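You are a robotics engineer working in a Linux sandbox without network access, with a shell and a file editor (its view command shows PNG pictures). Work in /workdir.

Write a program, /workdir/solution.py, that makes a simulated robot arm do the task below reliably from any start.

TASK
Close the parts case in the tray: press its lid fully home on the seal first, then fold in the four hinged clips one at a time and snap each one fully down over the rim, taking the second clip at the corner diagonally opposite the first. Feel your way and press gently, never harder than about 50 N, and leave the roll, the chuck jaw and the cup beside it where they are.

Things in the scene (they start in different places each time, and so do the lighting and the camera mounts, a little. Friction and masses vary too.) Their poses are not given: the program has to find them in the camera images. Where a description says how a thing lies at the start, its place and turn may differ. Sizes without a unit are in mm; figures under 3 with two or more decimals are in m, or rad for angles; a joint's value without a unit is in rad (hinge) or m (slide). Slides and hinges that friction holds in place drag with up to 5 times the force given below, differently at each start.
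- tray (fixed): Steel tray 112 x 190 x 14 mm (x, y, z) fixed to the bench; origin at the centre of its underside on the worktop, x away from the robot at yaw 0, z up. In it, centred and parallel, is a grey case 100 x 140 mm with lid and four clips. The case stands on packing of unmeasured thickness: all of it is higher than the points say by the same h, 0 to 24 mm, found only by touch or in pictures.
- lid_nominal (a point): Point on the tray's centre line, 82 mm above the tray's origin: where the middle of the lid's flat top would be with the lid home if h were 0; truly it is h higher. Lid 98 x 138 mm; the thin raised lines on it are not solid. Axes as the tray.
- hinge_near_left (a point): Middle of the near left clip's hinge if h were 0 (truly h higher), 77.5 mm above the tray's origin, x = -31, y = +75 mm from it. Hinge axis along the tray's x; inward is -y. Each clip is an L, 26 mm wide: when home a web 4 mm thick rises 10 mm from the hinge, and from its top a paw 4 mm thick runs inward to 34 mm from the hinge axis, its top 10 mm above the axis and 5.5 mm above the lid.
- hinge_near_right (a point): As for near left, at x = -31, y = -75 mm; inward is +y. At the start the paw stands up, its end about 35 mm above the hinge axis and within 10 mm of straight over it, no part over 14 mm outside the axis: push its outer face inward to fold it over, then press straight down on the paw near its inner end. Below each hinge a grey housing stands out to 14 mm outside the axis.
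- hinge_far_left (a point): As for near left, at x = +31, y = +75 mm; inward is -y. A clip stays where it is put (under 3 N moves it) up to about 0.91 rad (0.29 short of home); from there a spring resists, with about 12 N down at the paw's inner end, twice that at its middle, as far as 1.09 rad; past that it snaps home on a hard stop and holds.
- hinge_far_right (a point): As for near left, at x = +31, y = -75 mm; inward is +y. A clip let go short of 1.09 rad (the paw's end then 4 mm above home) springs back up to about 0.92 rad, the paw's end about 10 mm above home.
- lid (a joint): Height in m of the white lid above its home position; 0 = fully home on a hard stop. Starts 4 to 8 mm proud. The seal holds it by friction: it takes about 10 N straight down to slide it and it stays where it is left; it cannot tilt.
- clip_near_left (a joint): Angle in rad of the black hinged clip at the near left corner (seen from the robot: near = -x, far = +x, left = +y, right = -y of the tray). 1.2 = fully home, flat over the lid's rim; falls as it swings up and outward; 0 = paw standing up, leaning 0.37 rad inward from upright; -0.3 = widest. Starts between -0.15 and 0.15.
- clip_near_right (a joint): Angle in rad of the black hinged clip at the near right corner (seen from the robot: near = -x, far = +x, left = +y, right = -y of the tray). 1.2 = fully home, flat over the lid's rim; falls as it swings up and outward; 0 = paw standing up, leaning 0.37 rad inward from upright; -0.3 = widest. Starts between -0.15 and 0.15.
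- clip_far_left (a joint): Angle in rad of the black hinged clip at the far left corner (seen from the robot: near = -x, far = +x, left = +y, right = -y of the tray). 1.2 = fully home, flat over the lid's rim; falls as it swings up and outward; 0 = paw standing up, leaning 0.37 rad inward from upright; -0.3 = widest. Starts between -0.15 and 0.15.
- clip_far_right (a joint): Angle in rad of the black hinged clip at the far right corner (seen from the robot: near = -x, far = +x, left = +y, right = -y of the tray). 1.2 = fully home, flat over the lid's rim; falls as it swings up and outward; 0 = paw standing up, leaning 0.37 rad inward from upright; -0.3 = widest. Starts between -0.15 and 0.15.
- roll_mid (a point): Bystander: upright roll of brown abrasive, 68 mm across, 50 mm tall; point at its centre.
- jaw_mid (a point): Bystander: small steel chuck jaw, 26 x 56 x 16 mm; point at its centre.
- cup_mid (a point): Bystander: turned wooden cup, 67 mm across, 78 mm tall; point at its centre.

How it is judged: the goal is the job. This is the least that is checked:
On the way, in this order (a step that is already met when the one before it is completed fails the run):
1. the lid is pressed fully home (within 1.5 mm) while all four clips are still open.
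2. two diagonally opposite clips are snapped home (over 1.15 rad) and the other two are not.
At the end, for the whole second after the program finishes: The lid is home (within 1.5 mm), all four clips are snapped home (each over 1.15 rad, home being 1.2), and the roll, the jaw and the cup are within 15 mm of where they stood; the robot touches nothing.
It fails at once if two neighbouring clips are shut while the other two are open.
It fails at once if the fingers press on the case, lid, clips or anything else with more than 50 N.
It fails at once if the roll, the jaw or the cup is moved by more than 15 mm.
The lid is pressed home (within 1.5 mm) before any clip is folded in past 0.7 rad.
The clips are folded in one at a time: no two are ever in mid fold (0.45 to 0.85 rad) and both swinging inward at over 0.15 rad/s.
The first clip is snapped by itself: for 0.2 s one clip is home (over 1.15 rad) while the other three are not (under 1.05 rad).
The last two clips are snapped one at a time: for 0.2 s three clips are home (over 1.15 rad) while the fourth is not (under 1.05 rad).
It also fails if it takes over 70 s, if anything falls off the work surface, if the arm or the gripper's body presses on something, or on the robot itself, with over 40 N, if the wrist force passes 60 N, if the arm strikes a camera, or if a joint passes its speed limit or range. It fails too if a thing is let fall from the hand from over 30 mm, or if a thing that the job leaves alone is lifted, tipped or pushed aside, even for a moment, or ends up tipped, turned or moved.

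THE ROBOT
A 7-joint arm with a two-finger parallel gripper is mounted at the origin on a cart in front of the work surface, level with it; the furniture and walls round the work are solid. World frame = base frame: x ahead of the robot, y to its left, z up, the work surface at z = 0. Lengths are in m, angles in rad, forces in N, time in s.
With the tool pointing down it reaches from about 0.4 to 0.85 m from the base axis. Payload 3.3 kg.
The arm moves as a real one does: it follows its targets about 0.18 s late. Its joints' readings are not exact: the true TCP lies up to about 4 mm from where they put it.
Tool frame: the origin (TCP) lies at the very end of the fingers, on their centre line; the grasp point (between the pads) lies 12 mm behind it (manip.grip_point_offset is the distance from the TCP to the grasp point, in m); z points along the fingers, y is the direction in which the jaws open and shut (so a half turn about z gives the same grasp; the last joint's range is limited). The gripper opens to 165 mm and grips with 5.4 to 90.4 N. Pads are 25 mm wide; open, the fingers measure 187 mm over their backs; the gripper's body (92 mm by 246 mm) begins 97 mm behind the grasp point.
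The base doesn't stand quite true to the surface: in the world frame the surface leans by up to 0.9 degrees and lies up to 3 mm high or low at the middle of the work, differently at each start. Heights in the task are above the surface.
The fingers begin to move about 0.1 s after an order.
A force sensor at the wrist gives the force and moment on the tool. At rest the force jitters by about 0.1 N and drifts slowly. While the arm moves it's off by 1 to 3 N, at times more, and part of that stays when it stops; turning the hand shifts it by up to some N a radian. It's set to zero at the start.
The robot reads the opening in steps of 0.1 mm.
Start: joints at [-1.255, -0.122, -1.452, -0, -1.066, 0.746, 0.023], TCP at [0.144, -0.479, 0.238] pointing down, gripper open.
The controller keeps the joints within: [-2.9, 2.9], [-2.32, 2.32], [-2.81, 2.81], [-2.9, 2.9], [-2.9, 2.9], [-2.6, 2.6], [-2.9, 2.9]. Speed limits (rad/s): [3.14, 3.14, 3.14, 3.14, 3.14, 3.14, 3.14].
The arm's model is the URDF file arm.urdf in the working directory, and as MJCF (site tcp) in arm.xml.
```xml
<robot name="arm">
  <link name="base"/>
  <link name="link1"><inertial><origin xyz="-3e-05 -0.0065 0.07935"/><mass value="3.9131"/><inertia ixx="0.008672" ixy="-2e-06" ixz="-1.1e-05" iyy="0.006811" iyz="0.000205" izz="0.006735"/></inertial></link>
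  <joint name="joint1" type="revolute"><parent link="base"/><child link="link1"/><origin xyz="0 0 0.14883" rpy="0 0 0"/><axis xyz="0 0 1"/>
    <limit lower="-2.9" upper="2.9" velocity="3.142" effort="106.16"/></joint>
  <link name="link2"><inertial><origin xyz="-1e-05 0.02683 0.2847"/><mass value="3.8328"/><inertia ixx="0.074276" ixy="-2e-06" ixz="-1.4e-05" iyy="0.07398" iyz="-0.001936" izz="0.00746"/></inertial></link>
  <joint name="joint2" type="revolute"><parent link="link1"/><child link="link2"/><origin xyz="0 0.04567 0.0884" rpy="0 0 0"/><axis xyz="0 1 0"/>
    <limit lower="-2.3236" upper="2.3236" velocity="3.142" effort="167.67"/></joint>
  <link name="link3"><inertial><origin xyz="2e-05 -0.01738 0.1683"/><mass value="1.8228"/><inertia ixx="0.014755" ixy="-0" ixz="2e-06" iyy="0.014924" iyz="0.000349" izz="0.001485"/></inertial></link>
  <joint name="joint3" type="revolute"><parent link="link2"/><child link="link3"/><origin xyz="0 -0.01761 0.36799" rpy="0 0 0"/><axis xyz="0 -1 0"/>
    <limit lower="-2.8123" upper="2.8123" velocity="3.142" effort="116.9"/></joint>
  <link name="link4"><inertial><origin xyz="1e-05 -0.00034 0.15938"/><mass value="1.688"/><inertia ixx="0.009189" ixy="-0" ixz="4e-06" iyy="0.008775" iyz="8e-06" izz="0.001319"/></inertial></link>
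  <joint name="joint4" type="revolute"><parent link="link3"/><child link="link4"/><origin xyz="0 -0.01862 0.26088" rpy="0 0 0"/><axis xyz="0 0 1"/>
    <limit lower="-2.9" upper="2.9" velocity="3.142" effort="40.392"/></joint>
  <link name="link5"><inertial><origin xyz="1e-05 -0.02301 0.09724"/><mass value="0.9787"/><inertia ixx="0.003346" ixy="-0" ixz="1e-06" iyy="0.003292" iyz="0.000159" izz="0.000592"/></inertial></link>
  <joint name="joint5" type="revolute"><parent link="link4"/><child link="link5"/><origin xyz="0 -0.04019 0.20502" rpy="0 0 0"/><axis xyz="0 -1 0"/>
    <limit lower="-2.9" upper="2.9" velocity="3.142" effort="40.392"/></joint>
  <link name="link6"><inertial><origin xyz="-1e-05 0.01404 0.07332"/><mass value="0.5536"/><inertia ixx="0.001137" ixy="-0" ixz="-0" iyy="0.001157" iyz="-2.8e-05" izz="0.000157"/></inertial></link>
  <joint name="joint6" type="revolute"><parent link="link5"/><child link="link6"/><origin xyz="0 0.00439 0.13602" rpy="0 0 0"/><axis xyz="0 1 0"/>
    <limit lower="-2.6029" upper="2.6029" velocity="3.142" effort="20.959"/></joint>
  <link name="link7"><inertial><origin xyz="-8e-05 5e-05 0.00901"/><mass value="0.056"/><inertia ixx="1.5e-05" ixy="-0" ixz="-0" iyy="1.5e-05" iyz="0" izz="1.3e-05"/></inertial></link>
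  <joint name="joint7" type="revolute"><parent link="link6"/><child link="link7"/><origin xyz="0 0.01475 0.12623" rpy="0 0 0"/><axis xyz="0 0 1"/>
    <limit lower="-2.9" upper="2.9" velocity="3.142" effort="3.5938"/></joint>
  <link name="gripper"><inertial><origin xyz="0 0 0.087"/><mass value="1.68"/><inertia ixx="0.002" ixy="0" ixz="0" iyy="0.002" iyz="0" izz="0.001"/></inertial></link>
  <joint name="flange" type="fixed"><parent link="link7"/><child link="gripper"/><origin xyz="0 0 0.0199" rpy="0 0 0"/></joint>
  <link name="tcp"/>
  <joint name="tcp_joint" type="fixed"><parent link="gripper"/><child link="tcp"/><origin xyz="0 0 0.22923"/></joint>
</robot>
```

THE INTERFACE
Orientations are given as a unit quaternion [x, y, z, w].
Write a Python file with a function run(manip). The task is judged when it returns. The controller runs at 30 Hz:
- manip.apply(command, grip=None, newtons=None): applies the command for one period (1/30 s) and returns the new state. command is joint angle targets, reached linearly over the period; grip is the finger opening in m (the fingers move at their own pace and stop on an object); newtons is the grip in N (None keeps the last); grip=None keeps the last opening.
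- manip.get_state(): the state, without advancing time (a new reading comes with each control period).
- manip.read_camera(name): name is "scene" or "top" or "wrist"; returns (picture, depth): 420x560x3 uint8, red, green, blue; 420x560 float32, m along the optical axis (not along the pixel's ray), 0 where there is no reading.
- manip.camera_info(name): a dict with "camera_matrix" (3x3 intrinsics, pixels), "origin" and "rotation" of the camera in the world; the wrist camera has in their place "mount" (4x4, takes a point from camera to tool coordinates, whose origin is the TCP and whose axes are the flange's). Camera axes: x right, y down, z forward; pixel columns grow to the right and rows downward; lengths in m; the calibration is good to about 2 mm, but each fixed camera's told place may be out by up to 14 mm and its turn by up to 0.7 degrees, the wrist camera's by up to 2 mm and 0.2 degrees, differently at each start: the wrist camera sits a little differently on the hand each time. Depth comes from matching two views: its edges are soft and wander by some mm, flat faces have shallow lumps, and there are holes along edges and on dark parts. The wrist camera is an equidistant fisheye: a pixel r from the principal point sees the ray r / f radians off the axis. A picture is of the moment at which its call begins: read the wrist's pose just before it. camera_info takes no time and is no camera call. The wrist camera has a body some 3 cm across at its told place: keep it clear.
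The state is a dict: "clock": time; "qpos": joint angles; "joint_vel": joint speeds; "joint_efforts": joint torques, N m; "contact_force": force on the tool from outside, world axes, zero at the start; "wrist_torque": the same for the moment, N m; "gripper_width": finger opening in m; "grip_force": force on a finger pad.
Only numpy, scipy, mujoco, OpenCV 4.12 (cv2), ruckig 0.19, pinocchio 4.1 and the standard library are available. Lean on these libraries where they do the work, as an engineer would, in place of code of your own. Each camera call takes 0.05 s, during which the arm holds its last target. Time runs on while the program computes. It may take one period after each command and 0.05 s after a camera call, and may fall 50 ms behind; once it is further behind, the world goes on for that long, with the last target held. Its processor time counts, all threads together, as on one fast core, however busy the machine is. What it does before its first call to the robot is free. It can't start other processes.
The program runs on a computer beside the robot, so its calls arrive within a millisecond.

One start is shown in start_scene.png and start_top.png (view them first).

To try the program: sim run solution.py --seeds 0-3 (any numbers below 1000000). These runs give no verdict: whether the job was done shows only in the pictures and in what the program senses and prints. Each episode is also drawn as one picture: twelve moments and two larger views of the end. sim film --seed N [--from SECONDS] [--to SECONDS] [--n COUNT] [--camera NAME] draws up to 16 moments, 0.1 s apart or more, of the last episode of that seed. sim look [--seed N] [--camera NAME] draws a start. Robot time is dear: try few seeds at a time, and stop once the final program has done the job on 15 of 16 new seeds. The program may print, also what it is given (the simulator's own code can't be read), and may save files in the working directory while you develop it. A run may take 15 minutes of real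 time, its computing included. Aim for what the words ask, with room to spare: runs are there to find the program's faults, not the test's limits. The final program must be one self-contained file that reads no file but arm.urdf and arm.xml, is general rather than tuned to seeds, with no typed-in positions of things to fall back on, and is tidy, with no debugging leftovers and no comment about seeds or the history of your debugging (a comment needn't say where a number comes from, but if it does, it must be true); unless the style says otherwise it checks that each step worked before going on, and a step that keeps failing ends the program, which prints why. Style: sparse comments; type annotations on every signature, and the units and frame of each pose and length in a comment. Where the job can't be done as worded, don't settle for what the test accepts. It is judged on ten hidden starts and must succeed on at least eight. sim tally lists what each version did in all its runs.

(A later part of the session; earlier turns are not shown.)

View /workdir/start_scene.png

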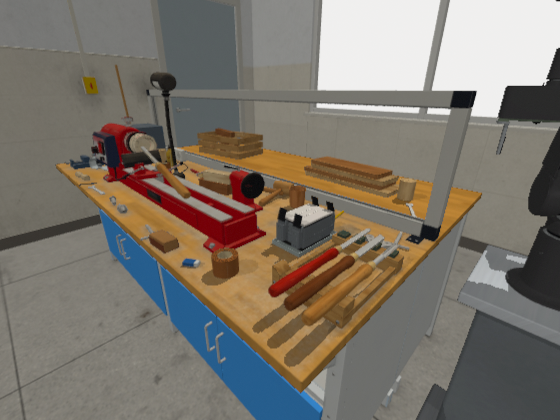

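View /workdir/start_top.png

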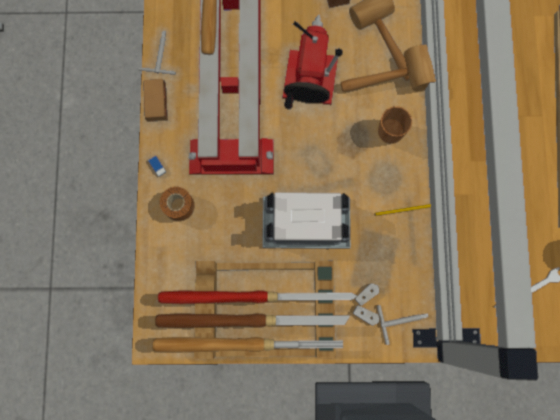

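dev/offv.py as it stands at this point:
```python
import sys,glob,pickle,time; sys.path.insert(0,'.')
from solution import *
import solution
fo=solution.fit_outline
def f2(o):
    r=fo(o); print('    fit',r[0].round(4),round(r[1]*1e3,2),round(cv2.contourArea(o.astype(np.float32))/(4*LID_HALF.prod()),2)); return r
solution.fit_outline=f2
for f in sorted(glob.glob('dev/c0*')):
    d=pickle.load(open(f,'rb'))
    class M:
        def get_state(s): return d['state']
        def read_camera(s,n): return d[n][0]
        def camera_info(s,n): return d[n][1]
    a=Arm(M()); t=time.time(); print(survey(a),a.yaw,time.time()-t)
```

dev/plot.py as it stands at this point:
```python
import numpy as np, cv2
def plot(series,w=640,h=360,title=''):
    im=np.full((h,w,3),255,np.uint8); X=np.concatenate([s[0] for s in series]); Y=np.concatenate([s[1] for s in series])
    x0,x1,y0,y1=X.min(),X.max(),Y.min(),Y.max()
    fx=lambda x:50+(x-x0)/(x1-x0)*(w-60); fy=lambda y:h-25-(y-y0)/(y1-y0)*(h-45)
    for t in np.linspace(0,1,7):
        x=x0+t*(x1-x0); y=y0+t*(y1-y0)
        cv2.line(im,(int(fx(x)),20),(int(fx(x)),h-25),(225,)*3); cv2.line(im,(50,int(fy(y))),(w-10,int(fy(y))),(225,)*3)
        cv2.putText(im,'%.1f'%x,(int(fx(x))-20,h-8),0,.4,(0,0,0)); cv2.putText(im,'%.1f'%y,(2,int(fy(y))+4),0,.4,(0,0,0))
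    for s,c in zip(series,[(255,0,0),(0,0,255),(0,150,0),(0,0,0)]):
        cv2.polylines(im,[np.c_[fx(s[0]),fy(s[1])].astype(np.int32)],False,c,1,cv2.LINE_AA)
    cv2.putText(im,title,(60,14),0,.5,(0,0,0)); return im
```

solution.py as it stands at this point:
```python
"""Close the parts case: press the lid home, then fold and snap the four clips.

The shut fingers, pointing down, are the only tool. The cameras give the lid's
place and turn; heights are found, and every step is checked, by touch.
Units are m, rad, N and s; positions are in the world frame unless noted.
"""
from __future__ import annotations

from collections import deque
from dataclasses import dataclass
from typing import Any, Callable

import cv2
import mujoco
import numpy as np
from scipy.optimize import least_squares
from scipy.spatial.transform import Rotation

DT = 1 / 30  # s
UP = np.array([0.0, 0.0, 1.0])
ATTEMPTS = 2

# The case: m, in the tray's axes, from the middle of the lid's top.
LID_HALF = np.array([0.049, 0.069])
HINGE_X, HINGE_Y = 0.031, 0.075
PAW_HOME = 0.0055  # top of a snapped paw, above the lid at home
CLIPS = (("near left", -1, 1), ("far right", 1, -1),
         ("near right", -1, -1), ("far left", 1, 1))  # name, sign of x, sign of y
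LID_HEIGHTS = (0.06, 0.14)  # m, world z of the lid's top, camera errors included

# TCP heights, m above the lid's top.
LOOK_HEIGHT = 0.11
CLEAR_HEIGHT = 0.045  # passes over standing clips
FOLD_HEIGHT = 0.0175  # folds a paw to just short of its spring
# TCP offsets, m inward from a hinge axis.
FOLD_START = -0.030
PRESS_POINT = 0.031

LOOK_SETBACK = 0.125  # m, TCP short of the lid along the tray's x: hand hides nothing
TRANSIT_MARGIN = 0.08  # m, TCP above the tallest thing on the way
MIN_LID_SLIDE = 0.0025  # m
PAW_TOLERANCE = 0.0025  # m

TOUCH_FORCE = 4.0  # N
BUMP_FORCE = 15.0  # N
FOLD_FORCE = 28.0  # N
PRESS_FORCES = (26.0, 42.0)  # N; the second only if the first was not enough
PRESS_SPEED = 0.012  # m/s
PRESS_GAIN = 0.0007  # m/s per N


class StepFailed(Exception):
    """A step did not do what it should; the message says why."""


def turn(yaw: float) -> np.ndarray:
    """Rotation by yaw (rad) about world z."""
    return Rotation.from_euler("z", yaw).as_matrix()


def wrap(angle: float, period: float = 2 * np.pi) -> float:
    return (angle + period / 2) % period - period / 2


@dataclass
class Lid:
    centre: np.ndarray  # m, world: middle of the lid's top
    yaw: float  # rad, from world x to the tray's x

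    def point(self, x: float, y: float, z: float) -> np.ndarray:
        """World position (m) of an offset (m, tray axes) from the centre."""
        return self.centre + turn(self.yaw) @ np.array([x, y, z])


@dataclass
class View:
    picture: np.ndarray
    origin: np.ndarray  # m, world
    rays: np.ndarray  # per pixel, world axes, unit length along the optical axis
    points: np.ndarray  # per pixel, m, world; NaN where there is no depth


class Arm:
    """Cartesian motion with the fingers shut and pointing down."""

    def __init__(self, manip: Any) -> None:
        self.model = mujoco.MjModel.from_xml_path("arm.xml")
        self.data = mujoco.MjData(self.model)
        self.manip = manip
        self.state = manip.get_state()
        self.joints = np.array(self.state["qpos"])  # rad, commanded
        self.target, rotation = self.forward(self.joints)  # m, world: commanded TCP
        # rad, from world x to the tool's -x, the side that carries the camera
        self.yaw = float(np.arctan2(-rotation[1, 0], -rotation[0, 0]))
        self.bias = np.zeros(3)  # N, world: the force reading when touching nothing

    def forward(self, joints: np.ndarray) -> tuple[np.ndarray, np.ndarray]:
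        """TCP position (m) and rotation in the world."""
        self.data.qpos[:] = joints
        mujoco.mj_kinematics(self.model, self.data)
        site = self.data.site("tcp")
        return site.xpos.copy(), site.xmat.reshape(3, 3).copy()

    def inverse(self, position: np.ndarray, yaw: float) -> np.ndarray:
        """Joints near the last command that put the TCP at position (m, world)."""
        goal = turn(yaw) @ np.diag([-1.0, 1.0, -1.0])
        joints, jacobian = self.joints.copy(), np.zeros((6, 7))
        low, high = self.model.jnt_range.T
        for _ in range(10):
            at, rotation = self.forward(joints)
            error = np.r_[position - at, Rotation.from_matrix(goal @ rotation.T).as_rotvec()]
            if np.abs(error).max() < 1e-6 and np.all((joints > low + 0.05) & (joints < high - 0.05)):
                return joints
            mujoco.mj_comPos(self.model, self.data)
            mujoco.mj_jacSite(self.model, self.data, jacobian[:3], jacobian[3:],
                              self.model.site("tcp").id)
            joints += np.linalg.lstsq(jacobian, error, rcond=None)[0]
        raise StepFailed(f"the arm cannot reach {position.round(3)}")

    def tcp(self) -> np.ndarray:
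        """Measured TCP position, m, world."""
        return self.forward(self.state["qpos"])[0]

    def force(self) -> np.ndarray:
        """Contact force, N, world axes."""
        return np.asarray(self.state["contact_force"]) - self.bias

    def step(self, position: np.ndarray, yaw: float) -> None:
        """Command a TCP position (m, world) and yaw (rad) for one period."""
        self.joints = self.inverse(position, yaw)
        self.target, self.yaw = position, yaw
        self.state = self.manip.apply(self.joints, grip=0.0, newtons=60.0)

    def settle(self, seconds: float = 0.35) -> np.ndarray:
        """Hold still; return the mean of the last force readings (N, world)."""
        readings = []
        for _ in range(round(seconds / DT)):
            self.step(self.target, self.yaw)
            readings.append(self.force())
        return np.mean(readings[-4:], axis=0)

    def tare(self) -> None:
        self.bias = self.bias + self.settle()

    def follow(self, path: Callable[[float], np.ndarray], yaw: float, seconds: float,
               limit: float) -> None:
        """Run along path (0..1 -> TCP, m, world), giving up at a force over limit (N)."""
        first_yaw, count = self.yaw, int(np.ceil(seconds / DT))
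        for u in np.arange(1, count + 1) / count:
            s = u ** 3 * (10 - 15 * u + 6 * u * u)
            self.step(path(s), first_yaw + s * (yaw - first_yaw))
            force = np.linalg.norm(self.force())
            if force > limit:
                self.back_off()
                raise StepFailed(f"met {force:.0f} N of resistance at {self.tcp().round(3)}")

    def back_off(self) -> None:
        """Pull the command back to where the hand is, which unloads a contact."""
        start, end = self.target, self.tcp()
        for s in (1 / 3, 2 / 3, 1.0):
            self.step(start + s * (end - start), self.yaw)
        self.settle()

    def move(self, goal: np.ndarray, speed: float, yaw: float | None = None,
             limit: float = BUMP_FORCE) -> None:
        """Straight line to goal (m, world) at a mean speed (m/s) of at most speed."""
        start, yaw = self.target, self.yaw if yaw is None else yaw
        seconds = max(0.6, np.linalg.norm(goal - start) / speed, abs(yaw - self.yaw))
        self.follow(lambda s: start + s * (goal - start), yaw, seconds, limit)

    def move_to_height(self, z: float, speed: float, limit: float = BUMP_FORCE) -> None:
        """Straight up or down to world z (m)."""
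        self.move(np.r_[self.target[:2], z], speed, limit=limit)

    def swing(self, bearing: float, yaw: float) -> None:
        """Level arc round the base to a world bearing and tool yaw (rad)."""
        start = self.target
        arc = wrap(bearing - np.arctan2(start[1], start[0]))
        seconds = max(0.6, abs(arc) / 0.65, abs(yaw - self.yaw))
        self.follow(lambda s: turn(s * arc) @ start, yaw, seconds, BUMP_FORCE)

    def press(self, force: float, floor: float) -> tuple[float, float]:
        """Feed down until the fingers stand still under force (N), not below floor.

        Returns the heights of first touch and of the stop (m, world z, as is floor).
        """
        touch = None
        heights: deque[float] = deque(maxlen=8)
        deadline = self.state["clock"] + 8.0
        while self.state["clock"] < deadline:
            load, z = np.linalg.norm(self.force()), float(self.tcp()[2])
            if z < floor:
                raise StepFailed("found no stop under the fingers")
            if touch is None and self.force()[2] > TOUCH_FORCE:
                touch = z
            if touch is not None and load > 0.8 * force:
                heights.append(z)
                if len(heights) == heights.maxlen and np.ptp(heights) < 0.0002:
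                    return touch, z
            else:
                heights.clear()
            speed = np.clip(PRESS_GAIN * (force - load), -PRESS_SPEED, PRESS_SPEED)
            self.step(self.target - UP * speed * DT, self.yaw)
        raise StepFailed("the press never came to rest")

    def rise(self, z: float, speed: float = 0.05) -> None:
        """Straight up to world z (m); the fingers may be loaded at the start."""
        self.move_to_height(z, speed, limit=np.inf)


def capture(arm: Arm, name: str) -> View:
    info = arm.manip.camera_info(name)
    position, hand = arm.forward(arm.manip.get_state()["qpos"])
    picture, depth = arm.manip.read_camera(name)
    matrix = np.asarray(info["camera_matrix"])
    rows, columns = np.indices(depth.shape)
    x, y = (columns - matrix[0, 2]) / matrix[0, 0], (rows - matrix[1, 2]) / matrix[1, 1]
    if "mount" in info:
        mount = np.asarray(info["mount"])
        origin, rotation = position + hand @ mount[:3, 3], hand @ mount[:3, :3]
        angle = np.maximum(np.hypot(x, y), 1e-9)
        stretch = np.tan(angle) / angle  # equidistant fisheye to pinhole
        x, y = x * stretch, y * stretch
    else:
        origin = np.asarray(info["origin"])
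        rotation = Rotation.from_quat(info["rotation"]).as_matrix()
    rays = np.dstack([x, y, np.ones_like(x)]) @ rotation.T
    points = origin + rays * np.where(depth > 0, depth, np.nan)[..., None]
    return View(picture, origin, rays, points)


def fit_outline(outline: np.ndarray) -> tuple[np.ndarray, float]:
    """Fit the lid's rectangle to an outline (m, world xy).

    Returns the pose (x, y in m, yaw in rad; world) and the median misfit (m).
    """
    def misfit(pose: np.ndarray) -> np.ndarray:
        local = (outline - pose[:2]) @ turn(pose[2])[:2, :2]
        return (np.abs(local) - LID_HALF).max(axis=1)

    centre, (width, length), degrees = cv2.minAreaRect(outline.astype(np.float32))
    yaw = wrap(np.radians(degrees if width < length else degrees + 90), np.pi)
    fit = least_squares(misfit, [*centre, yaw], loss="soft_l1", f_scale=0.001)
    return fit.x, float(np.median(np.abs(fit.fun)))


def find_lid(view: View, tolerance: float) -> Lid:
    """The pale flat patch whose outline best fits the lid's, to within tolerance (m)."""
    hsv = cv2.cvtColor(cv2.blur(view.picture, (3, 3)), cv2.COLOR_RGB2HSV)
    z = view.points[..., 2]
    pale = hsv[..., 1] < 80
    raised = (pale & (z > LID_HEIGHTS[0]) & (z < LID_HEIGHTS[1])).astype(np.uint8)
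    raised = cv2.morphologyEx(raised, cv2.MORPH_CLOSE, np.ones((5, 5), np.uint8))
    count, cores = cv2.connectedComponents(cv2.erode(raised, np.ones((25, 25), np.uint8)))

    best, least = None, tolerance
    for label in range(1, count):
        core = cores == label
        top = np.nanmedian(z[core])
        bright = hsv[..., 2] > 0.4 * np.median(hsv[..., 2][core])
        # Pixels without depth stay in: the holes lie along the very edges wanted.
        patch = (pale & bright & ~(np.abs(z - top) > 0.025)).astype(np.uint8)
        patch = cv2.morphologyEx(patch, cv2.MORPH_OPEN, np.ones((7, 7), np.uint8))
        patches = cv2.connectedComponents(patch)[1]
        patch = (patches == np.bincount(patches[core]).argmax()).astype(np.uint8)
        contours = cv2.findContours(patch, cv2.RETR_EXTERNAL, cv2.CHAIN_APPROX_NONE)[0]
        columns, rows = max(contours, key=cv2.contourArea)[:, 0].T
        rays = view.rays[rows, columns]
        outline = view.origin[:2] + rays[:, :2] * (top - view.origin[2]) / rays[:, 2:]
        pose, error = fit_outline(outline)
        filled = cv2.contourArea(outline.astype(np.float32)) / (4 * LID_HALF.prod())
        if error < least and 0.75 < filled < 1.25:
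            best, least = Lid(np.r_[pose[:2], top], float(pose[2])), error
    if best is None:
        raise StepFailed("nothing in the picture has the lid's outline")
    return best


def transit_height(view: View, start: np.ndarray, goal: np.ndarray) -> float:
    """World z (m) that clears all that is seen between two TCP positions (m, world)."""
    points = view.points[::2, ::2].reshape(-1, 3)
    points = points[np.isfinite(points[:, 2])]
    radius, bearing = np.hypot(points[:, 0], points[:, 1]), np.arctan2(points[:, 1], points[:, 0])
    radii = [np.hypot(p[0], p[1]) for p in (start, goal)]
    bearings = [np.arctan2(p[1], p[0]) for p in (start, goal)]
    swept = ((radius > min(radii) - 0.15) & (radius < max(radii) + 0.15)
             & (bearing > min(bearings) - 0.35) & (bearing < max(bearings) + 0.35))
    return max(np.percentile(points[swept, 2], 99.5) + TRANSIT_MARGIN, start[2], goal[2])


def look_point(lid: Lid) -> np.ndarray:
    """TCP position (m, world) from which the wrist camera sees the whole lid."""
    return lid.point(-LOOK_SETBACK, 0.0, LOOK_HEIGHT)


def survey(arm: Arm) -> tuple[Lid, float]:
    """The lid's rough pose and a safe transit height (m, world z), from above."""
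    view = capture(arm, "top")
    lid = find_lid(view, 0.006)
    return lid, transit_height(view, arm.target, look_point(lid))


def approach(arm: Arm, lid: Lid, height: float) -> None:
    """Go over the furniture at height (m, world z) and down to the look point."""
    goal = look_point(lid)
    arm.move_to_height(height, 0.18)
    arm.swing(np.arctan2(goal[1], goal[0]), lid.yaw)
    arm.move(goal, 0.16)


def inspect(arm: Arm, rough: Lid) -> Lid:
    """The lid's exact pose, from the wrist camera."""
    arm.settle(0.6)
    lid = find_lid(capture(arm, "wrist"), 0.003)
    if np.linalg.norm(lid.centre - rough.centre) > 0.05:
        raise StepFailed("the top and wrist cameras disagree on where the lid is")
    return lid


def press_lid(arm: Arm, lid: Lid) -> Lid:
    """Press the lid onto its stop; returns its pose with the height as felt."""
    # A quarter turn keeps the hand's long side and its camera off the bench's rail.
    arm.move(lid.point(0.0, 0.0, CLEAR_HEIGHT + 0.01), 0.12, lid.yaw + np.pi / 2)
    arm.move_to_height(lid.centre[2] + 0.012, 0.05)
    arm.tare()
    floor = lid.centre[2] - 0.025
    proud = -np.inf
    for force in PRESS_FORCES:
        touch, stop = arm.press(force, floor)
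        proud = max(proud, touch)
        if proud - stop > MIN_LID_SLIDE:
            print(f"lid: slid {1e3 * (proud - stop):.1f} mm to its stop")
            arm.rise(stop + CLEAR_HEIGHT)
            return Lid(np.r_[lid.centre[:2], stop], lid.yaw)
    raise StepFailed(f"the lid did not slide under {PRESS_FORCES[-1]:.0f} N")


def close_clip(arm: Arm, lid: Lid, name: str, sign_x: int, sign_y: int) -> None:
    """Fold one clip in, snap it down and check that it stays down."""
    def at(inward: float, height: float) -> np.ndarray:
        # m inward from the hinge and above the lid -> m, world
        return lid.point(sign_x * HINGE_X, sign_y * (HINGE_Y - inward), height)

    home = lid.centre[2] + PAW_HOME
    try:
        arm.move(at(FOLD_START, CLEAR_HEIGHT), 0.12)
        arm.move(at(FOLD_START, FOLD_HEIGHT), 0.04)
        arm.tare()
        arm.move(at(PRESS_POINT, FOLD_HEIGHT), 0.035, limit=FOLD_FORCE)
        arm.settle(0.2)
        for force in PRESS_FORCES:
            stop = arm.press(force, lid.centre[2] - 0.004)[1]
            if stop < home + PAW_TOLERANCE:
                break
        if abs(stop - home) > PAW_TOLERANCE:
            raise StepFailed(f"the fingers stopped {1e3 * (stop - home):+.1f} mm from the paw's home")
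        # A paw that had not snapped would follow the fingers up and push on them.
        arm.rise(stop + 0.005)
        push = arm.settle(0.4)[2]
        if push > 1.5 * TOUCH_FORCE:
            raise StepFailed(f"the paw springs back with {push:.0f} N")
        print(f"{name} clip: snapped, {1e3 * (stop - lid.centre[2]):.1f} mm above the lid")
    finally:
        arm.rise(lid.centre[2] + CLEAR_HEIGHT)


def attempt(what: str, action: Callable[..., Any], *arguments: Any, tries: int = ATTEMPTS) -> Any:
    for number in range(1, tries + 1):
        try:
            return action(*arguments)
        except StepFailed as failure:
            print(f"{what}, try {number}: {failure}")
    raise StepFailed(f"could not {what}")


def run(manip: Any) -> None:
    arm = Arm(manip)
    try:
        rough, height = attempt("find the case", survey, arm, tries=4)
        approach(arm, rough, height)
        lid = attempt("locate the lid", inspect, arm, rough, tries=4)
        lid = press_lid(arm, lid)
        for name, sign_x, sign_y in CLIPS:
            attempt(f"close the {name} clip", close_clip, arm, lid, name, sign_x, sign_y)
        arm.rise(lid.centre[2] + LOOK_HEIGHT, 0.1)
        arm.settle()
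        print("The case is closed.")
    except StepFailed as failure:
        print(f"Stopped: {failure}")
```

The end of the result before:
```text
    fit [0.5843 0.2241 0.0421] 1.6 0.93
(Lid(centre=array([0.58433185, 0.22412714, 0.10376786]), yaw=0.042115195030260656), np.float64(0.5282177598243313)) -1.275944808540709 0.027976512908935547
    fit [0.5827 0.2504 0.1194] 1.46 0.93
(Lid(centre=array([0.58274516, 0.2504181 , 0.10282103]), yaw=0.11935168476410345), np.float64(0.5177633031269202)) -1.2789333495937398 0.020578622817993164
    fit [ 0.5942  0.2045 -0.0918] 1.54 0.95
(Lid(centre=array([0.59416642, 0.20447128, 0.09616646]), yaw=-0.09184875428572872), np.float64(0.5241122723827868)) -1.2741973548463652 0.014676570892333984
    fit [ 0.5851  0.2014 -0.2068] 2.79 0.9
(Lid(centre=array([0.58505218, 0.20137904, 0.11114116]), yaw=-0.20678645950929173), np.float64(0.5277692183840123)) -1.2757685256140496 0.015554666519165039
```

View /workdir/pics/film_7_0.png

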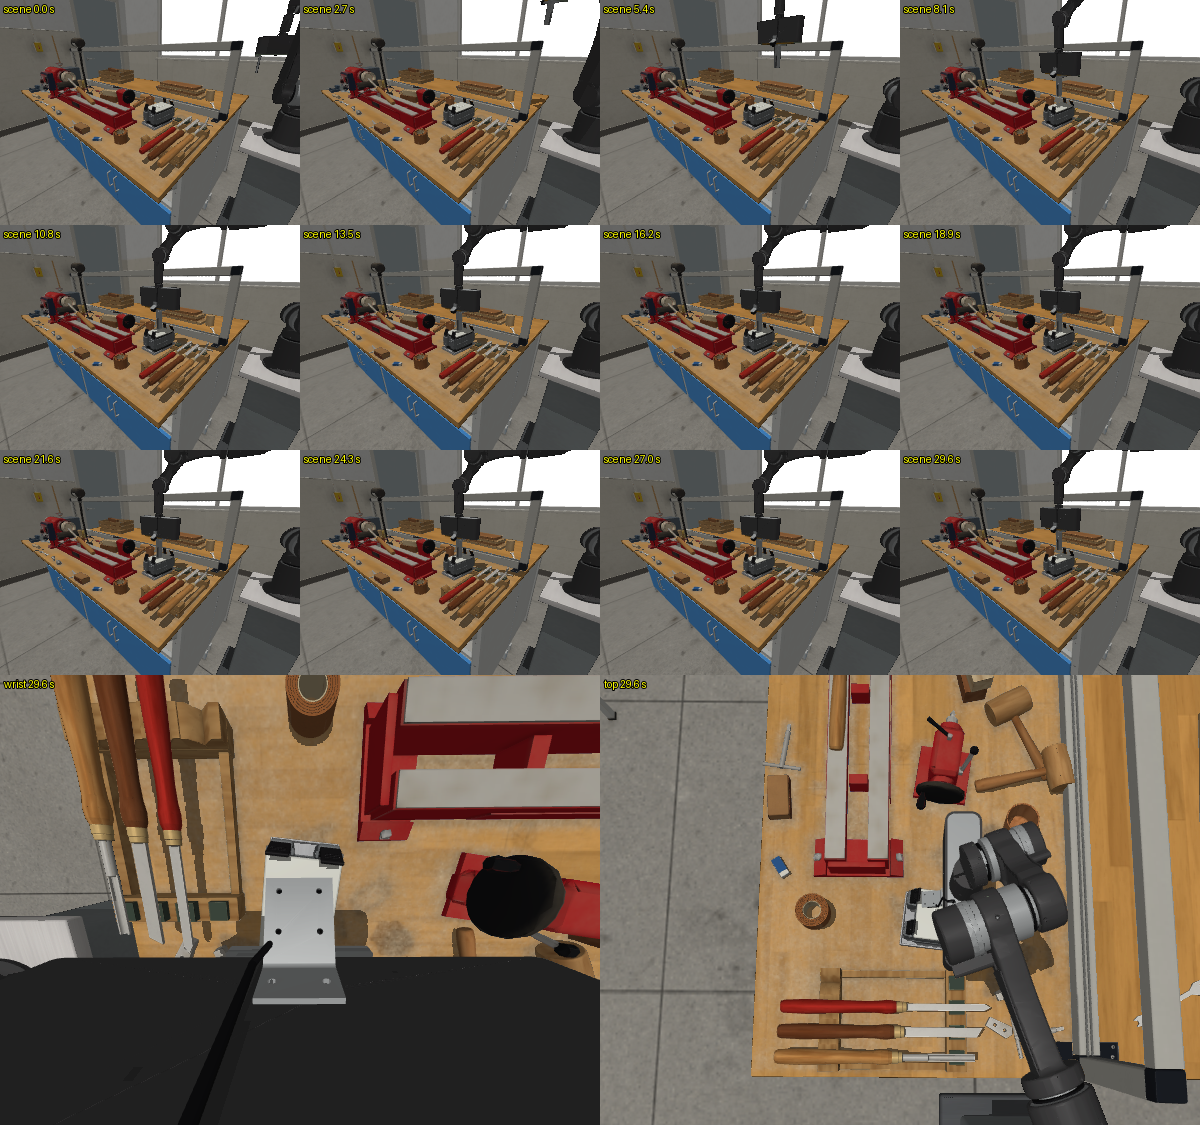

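```bash
cd /workdir; cat > dev/offv.py <<'E'
import sys,glob,pickle,time; sys.path.insert(0,'.')
from solution import *
import solution
fo=solution.fit_outline; cur=[None]; ims=[]
def f2(o):
    r=fo(o); print('    fit',r[0].round(4),round(r[1]*1e3,2),round(cv2.contourArea(o.astype(np.float32))/(4*LID_HALF.prod()),2))
    im=np.full((300,380,3),255,np.uint8); l=(o-r[0][:2])@turn(r[0][2])[:2,:2]
    cv2.rectangle(im,(190-138,150-98),(190+138,150+98),(0,0,255))
    for x,y in l: cv2.circle(im,(int(190-y*2000),int(150-x*2000)),1,(0,0,0),-1)
    ims.append(im); return r
solution.fit_outline=f2
def go(n,q,r,info):
    class M:
        def get_state(s): return dict(qpos=q)
        def read_camera(s,n): return r
        def camera_info(s,n): return info
    try: print(n,find_lid(capture(Arm(M()),n),.006))
    except StepFailed as e: print(n,e)
if len(sys.argv)==1:
  for f in sorted(glob.glob('dev/c0*')):
    d=pickle.load(open(f,'rb')); go('top',d['state']['qpos'],*d['top'])
for f in sys.argv[1:]:
    for p in pickle.load(open(f,'rb'))['pics'][:2]: go(*p)
while len(ims)%4: ims.append(ims[0]*0)
cv2.imwrite('dev/o.png',np.vstack([np.hstack(ims[i:i+4]) for i in range(0,len(ims),4)]))
E
python3 dev/offv.py
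```

View /workdir/dev/o.png

```text
    fit [0.5843 0.2241 0.0421] 1.6 0.93
top Lid(centre=array([0.58433185, 0.22412714, 0.10376786]), yaw=0.042115195030260656)
    fit [0.5827 0.2504 0.1194] 1.46 0.93
top Lid(centre=array([0.58274516, 0.2504181 , 0.10282103]), yaw=0.11935168476410345)
    fit [ 0.5942  0.2045 -0.0918] 1.54 0.95
top Lid(centre=array([0.59416642, 0.20447128, 0.09616646]), yaw=-0.09184875428572872)
    fit [ 0.5851  0.2014 -0.2068] 2.79 0.9
top Lid(centre=array([0.58505218, 0.20137904, 0.11114116]), yaw=-0.20678645950929173)
```

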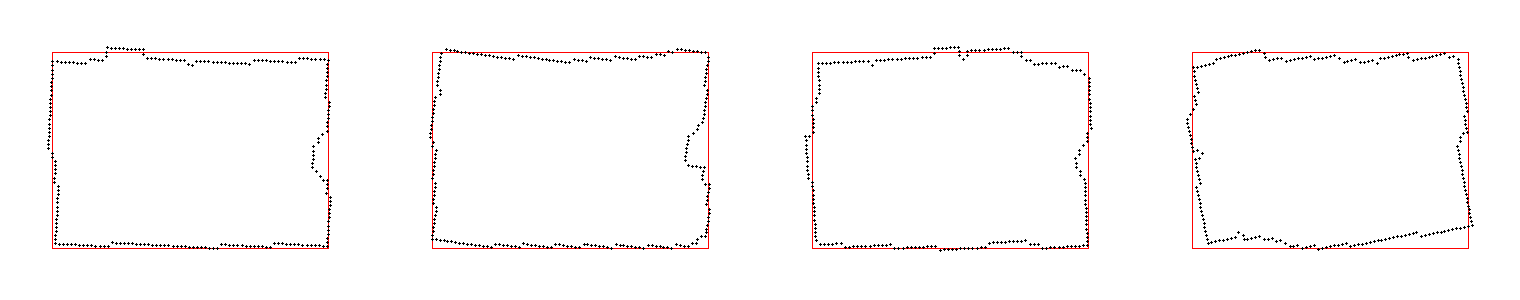

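```bash
cd /workdir; python3 - <<'E'
s=open('solution.py').read()
s=s.replace("""        return (np.abs(local) - LID_HALF).max(axis=1)
""","""        return (np.abs(local) - LID_HALF).max(axis=1) - pose[3]  # soft edges shrink or swell it
""")
s=s.replace("""[*centre, yaw], loss="soft_l1", f_scale=0.001)
    return fit.x, float""","""[*centre, yaw, 0.0], loss="soft_l1", f_scale=0.001, x_scale="jac")
    return fit.x[:3], float""")
open('solution.py','w').write(s)
E
python3 dev/offv.py; cat solution.py dev/wrap.py > dev/t.py; sim run dev/t.py --seeds 0-1
cat > dev/v2.py <<'E'
import sys; sys.path[:0]=['dev','.']
from plot import *; import pickle,glob, solution as S
class M:
    def get_state(s): return dict(qpos=np.zeros(7))
a=S.Arm(M()); rows=[];ws=[]
for f in sorted(glob.glob('dev/r_*.pkl'))[-int(sys.argv[1]):]:
    d=pickle.load(open(f,'rb')); L=d['log']; L=L[L[:,0]>9]; c,yaw=d['lids'][-1]
    P=(np.array([a.forward(q)[0] for q in L[:,8:15]])-c)@S.turn(yaw)*1e3; F=L[:,15:18]@S.turn(yaw)
    rows+=[plot([(L[:,0],F[:,i]) for i in range(3)],1900,280),plot([(L[:,0],np.clip(P[:,2],-20,20))],1900,220)]
    ws.append(np.hstack([cv2.resize(p[2][0][:200,140:420,::-1],None,fx=2,fy=2) for p in d['pics'] if p[0]=='wrist']))
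cv2.imwrite('dev/p.png',np.vstack(rows));cv2.imwrite('dev/w.png',np.vstack(ws))
E
python3 dev/v2.py 2; python3 dev/offv.py dev/r_*.pkl
```

View /workdir/dev/p.png

View /workdir/dev/w.png

View /workdir/dev/o.png

```text
    fit [0.583  0.224  0.0396] 1.22 0.93
top Lid(centre=array([0.58299076, 0.2239866 , 0.10376786]), yaw=0.03958910214685625)
    fit [0.5821 0.2505 0.1106] 0.9 0.93
top Lid(centre=array([0.58212593, 0.25051881, 0.10282103]), yaw=0.11064894638011492)
    fit [ 0.5932  0.2046 -0.0866] 1.54 0.95
top Lid(centre=array([0.59323671, 0.20460121, 0.09616646]), yaw=-0.08662165495529633)
    fit [ 0.5854  0.201  -0.1883] 1.54 0.9
top Lid(centre=array([0.58537763, 0.20104148, 0.11114116]), yaw=-0.1882641960807513)
seed 0: ran (49.45 s)
  peaks (forces smoothed over 0.04 s; joint_speed as a share of its limit): {'wrist_N': 26.27, 'joint_speed': 0.61}
  printed:
      lid [0.5854 0.2006 0.1123] -0.19
      lid [0.5805 0.2052 0.1114] -0.111
    lid: slid 7.1 mm to its stop
    near left clip: snapped, 5.7 mm above the lid
    far right clip: snapped, 4.8 mm above the lid
    near right clip: snapped, 4.7 mm above the lid
    far left clip: snapped, 5.8 mm above the lid
    The case is closed.
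seed 1: ran (48.52 s)
  peaks (forces smoothed over 0.04 s; joint_speed as a share of its limit): {'wrist_N': 26.45, 'joint_speed': 0.6}
  printed:
      lid [0.5835 0.25   0.1017] 0.122
      lid [0.5923 0.2375 0.1106] 0.121
    lid: slid 5.9 mm to its stop
    near left clip: snapped, 5.7 mm above the lid
    far right clip: snapped, 4.8 mm above the lid
    near right clip: snapped, 5.5 mm above the lid
    far left clip: snapped, 5.1 mm above the lid
    The case is closed.
seed 0 drawn, picture: /workdir/pics/film_9_0.png
seed 1 drawn, picture: /workdir/pics/film_9_1.png
2 run
    fit [0.5835 0.25   0.1224] 0.92 0.95
top Lid(centre=array([0.58353972, 0.24996118, 0.10170547]), yaw=0.12240528476930693)
    fit [0.5923 0.2375 0.1214] 0.59 0.99
wrist Lid(centre=array([0.59226526, 0.23754128, 0.11060785]), yaw=0.1214406610292892)
    fit [ 0.5854  0.2006 -0.1895] 1.93 0.91
top Lid(centre=array([0.58543681, 0.20064251, 0.1123162 ]), yaw=-0.18953089800583464)
    fit [ 0.732   0.4331 -1.5293] 0.61 0.2
    fit [0.6388 0.3407 1.1732] 4.17 0.09
    fit [ 0.5805  0.2052 -0.1111] 0.56 0.96
wrist Lid(centre=array([0.58047249, 0.20520441, 0.11136347]), yaw=-0.11110893291150285)
```

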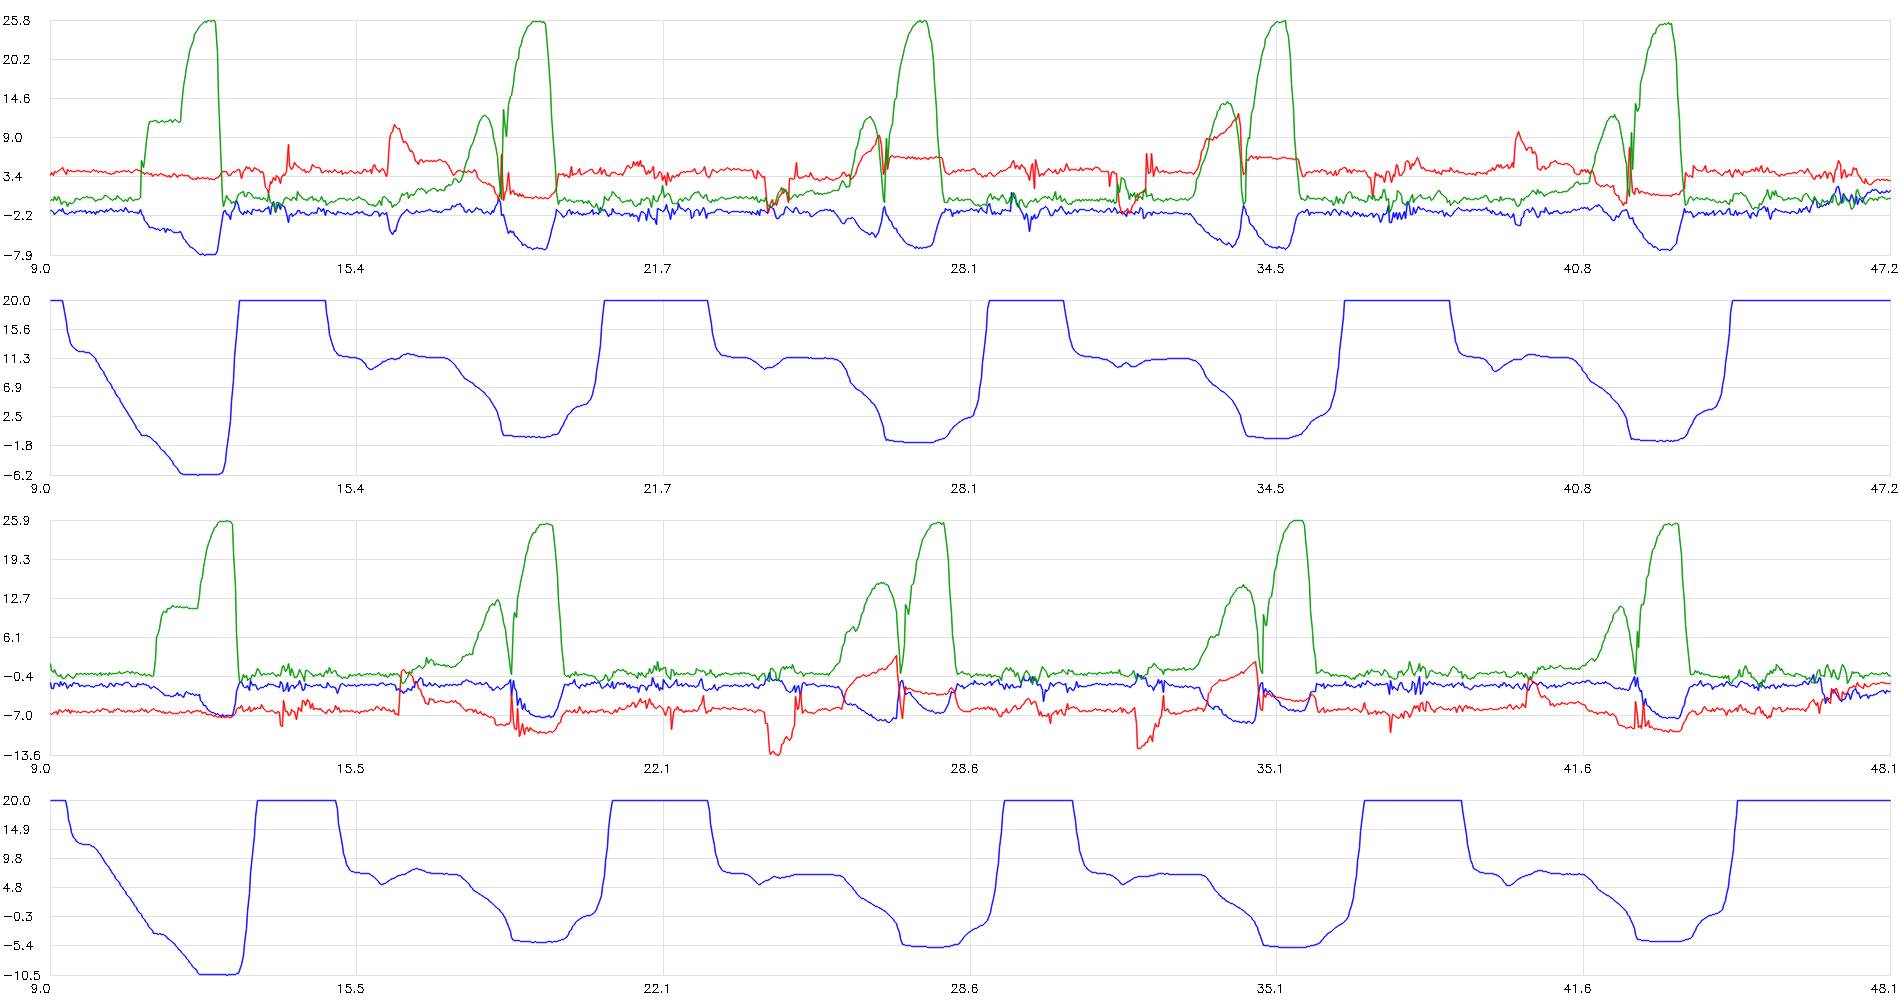

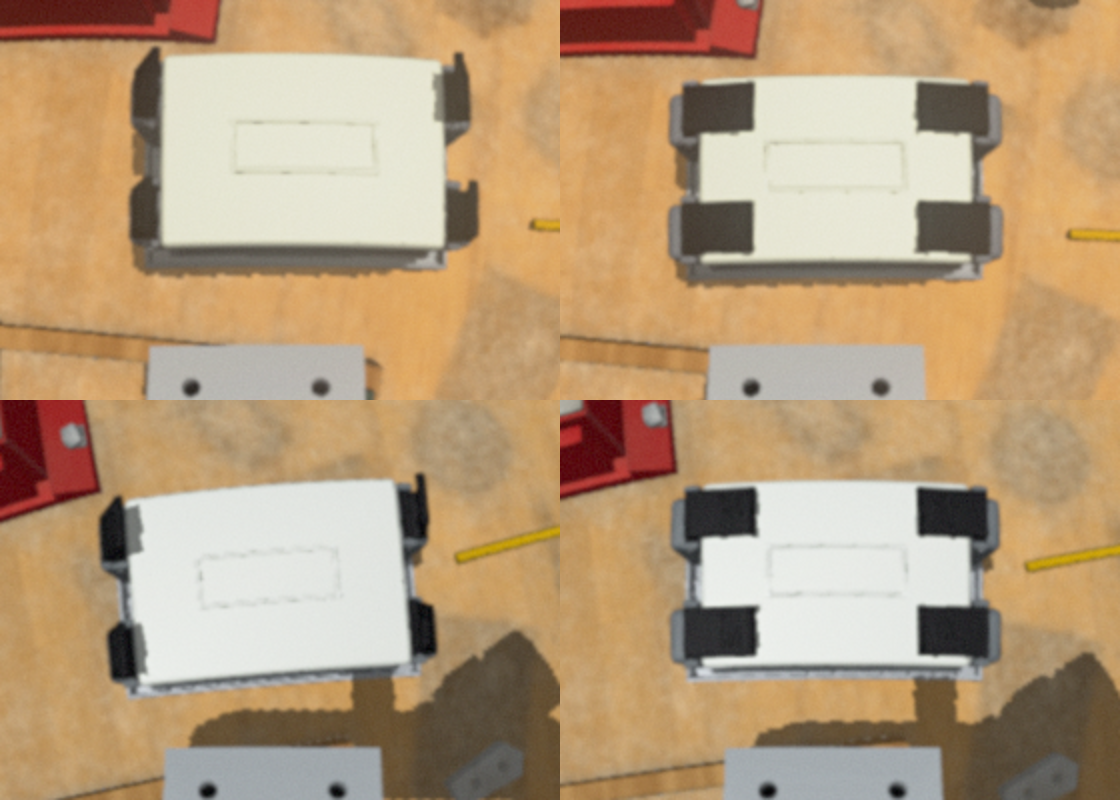

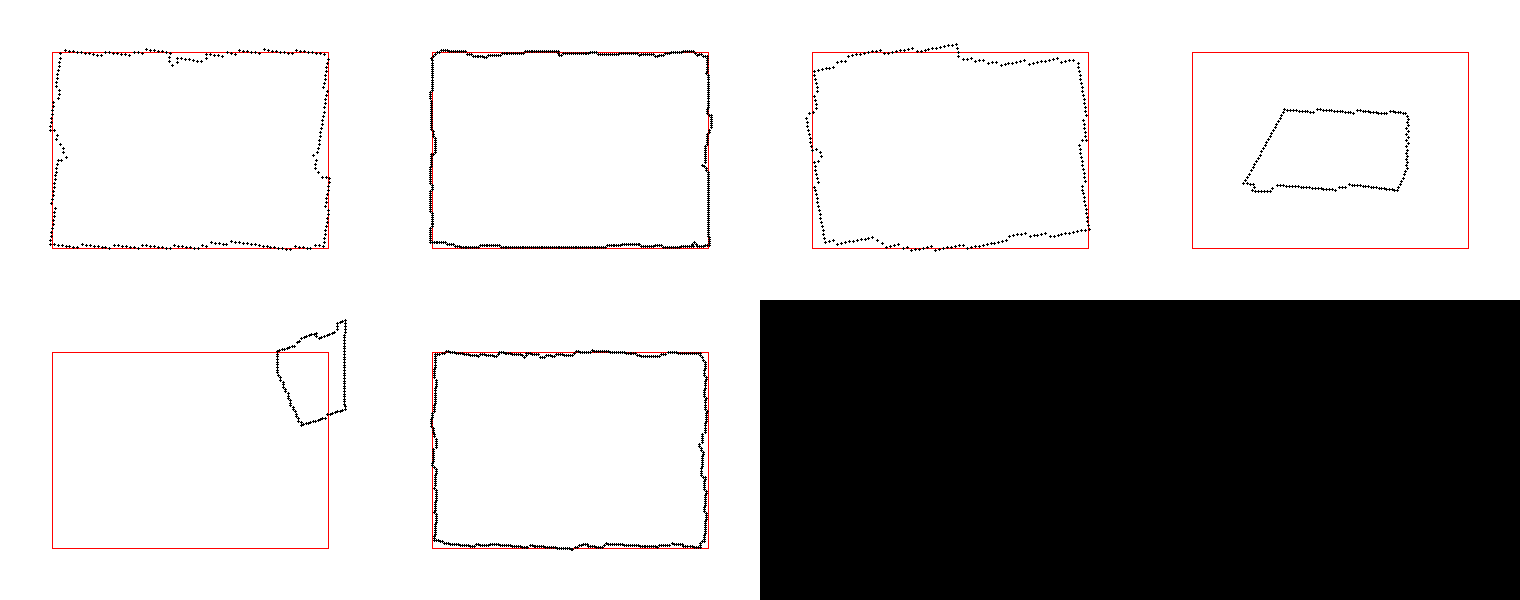

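```bash
cd /workdir; cat > dev/v3.py <<'E'
import sys; sys.path[:0]=['dev','.']
from plot import *; import pickle,glob, solution as S
class M:
    def get_state(s): return dict(qpos=np.zeros(7))
a=S.Arm(M()); rows=[]
for f in sorted(glob.glob('dev/r_*.pkl'))[-int(sys.argv[1]):]:
    d=pickle.load(open(f,'rb')); L=d['log']; L=L[(L[:,0]>10)&(L[:,0]<L[-1,0]-3)]; c,yaw=d['lids'][-1]
    P=(np.array([a.forward(q)[0] for q in L[:,8:15]])-c)@S.turn(yaw)*1e3; F=L[:,15:18]@S.turn(yaw); F-=np.median(F,0); P[:,2]-=P[:,2].min()
    r=[plot([(P[:,1],P[:,2])],480,300,'y-z path')]
    for n,sx,sy in S.CLIPS[:3]:
        m=(abs(P[:,0]-31*sx)<4)&(P[:,1]*sy>30)&(P[:,2]<21)&(P[:,2]>14); s=75-P[m,1]*sy
        r.append(plot([(s,F[m,0]),(s,F[m,1]*sy),(s,F[m,2])],480,300,n))
    rows.append(np.hstack(r))
    m=(P[:,2]>25)&(np.linalg.norm(F,axis=1)>3); print(np.c_[L[m,0],P[m],F[m]].round(1))
cv2.imwrite('dev/p.png',np.vstack(rows))
E
python3 dev/v3.py 2; sim film --seed 1 --from 14.5 --to 20.5 --n 12 --camera scene
```

View /workdir/dev/p.png

```text
[[ 13.6  -1.9   6.   44.8   1.   -3.1   0.5]
 [ 14.  -24.3  79.7  47.1  -1.3   3.8  -0.2]
 [ 29.   30.8 -46.1  46.4   3.    1.1  -0.9]
 [ 29.   29.1 -47.8  46.7   2.5   1.6   0.6]
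 [ 36.4 -29.  -42.5  46.5   0.   -3.5  -0.5]]
[[ 22.2  20.7 -84.1  45.4   0.2  -3.3   0.3]
 [ 37.5 -29.  -40.5  46.3   1.   -3.9  -0.8]]
picture: /workdir/pics/part_0_1.png
```

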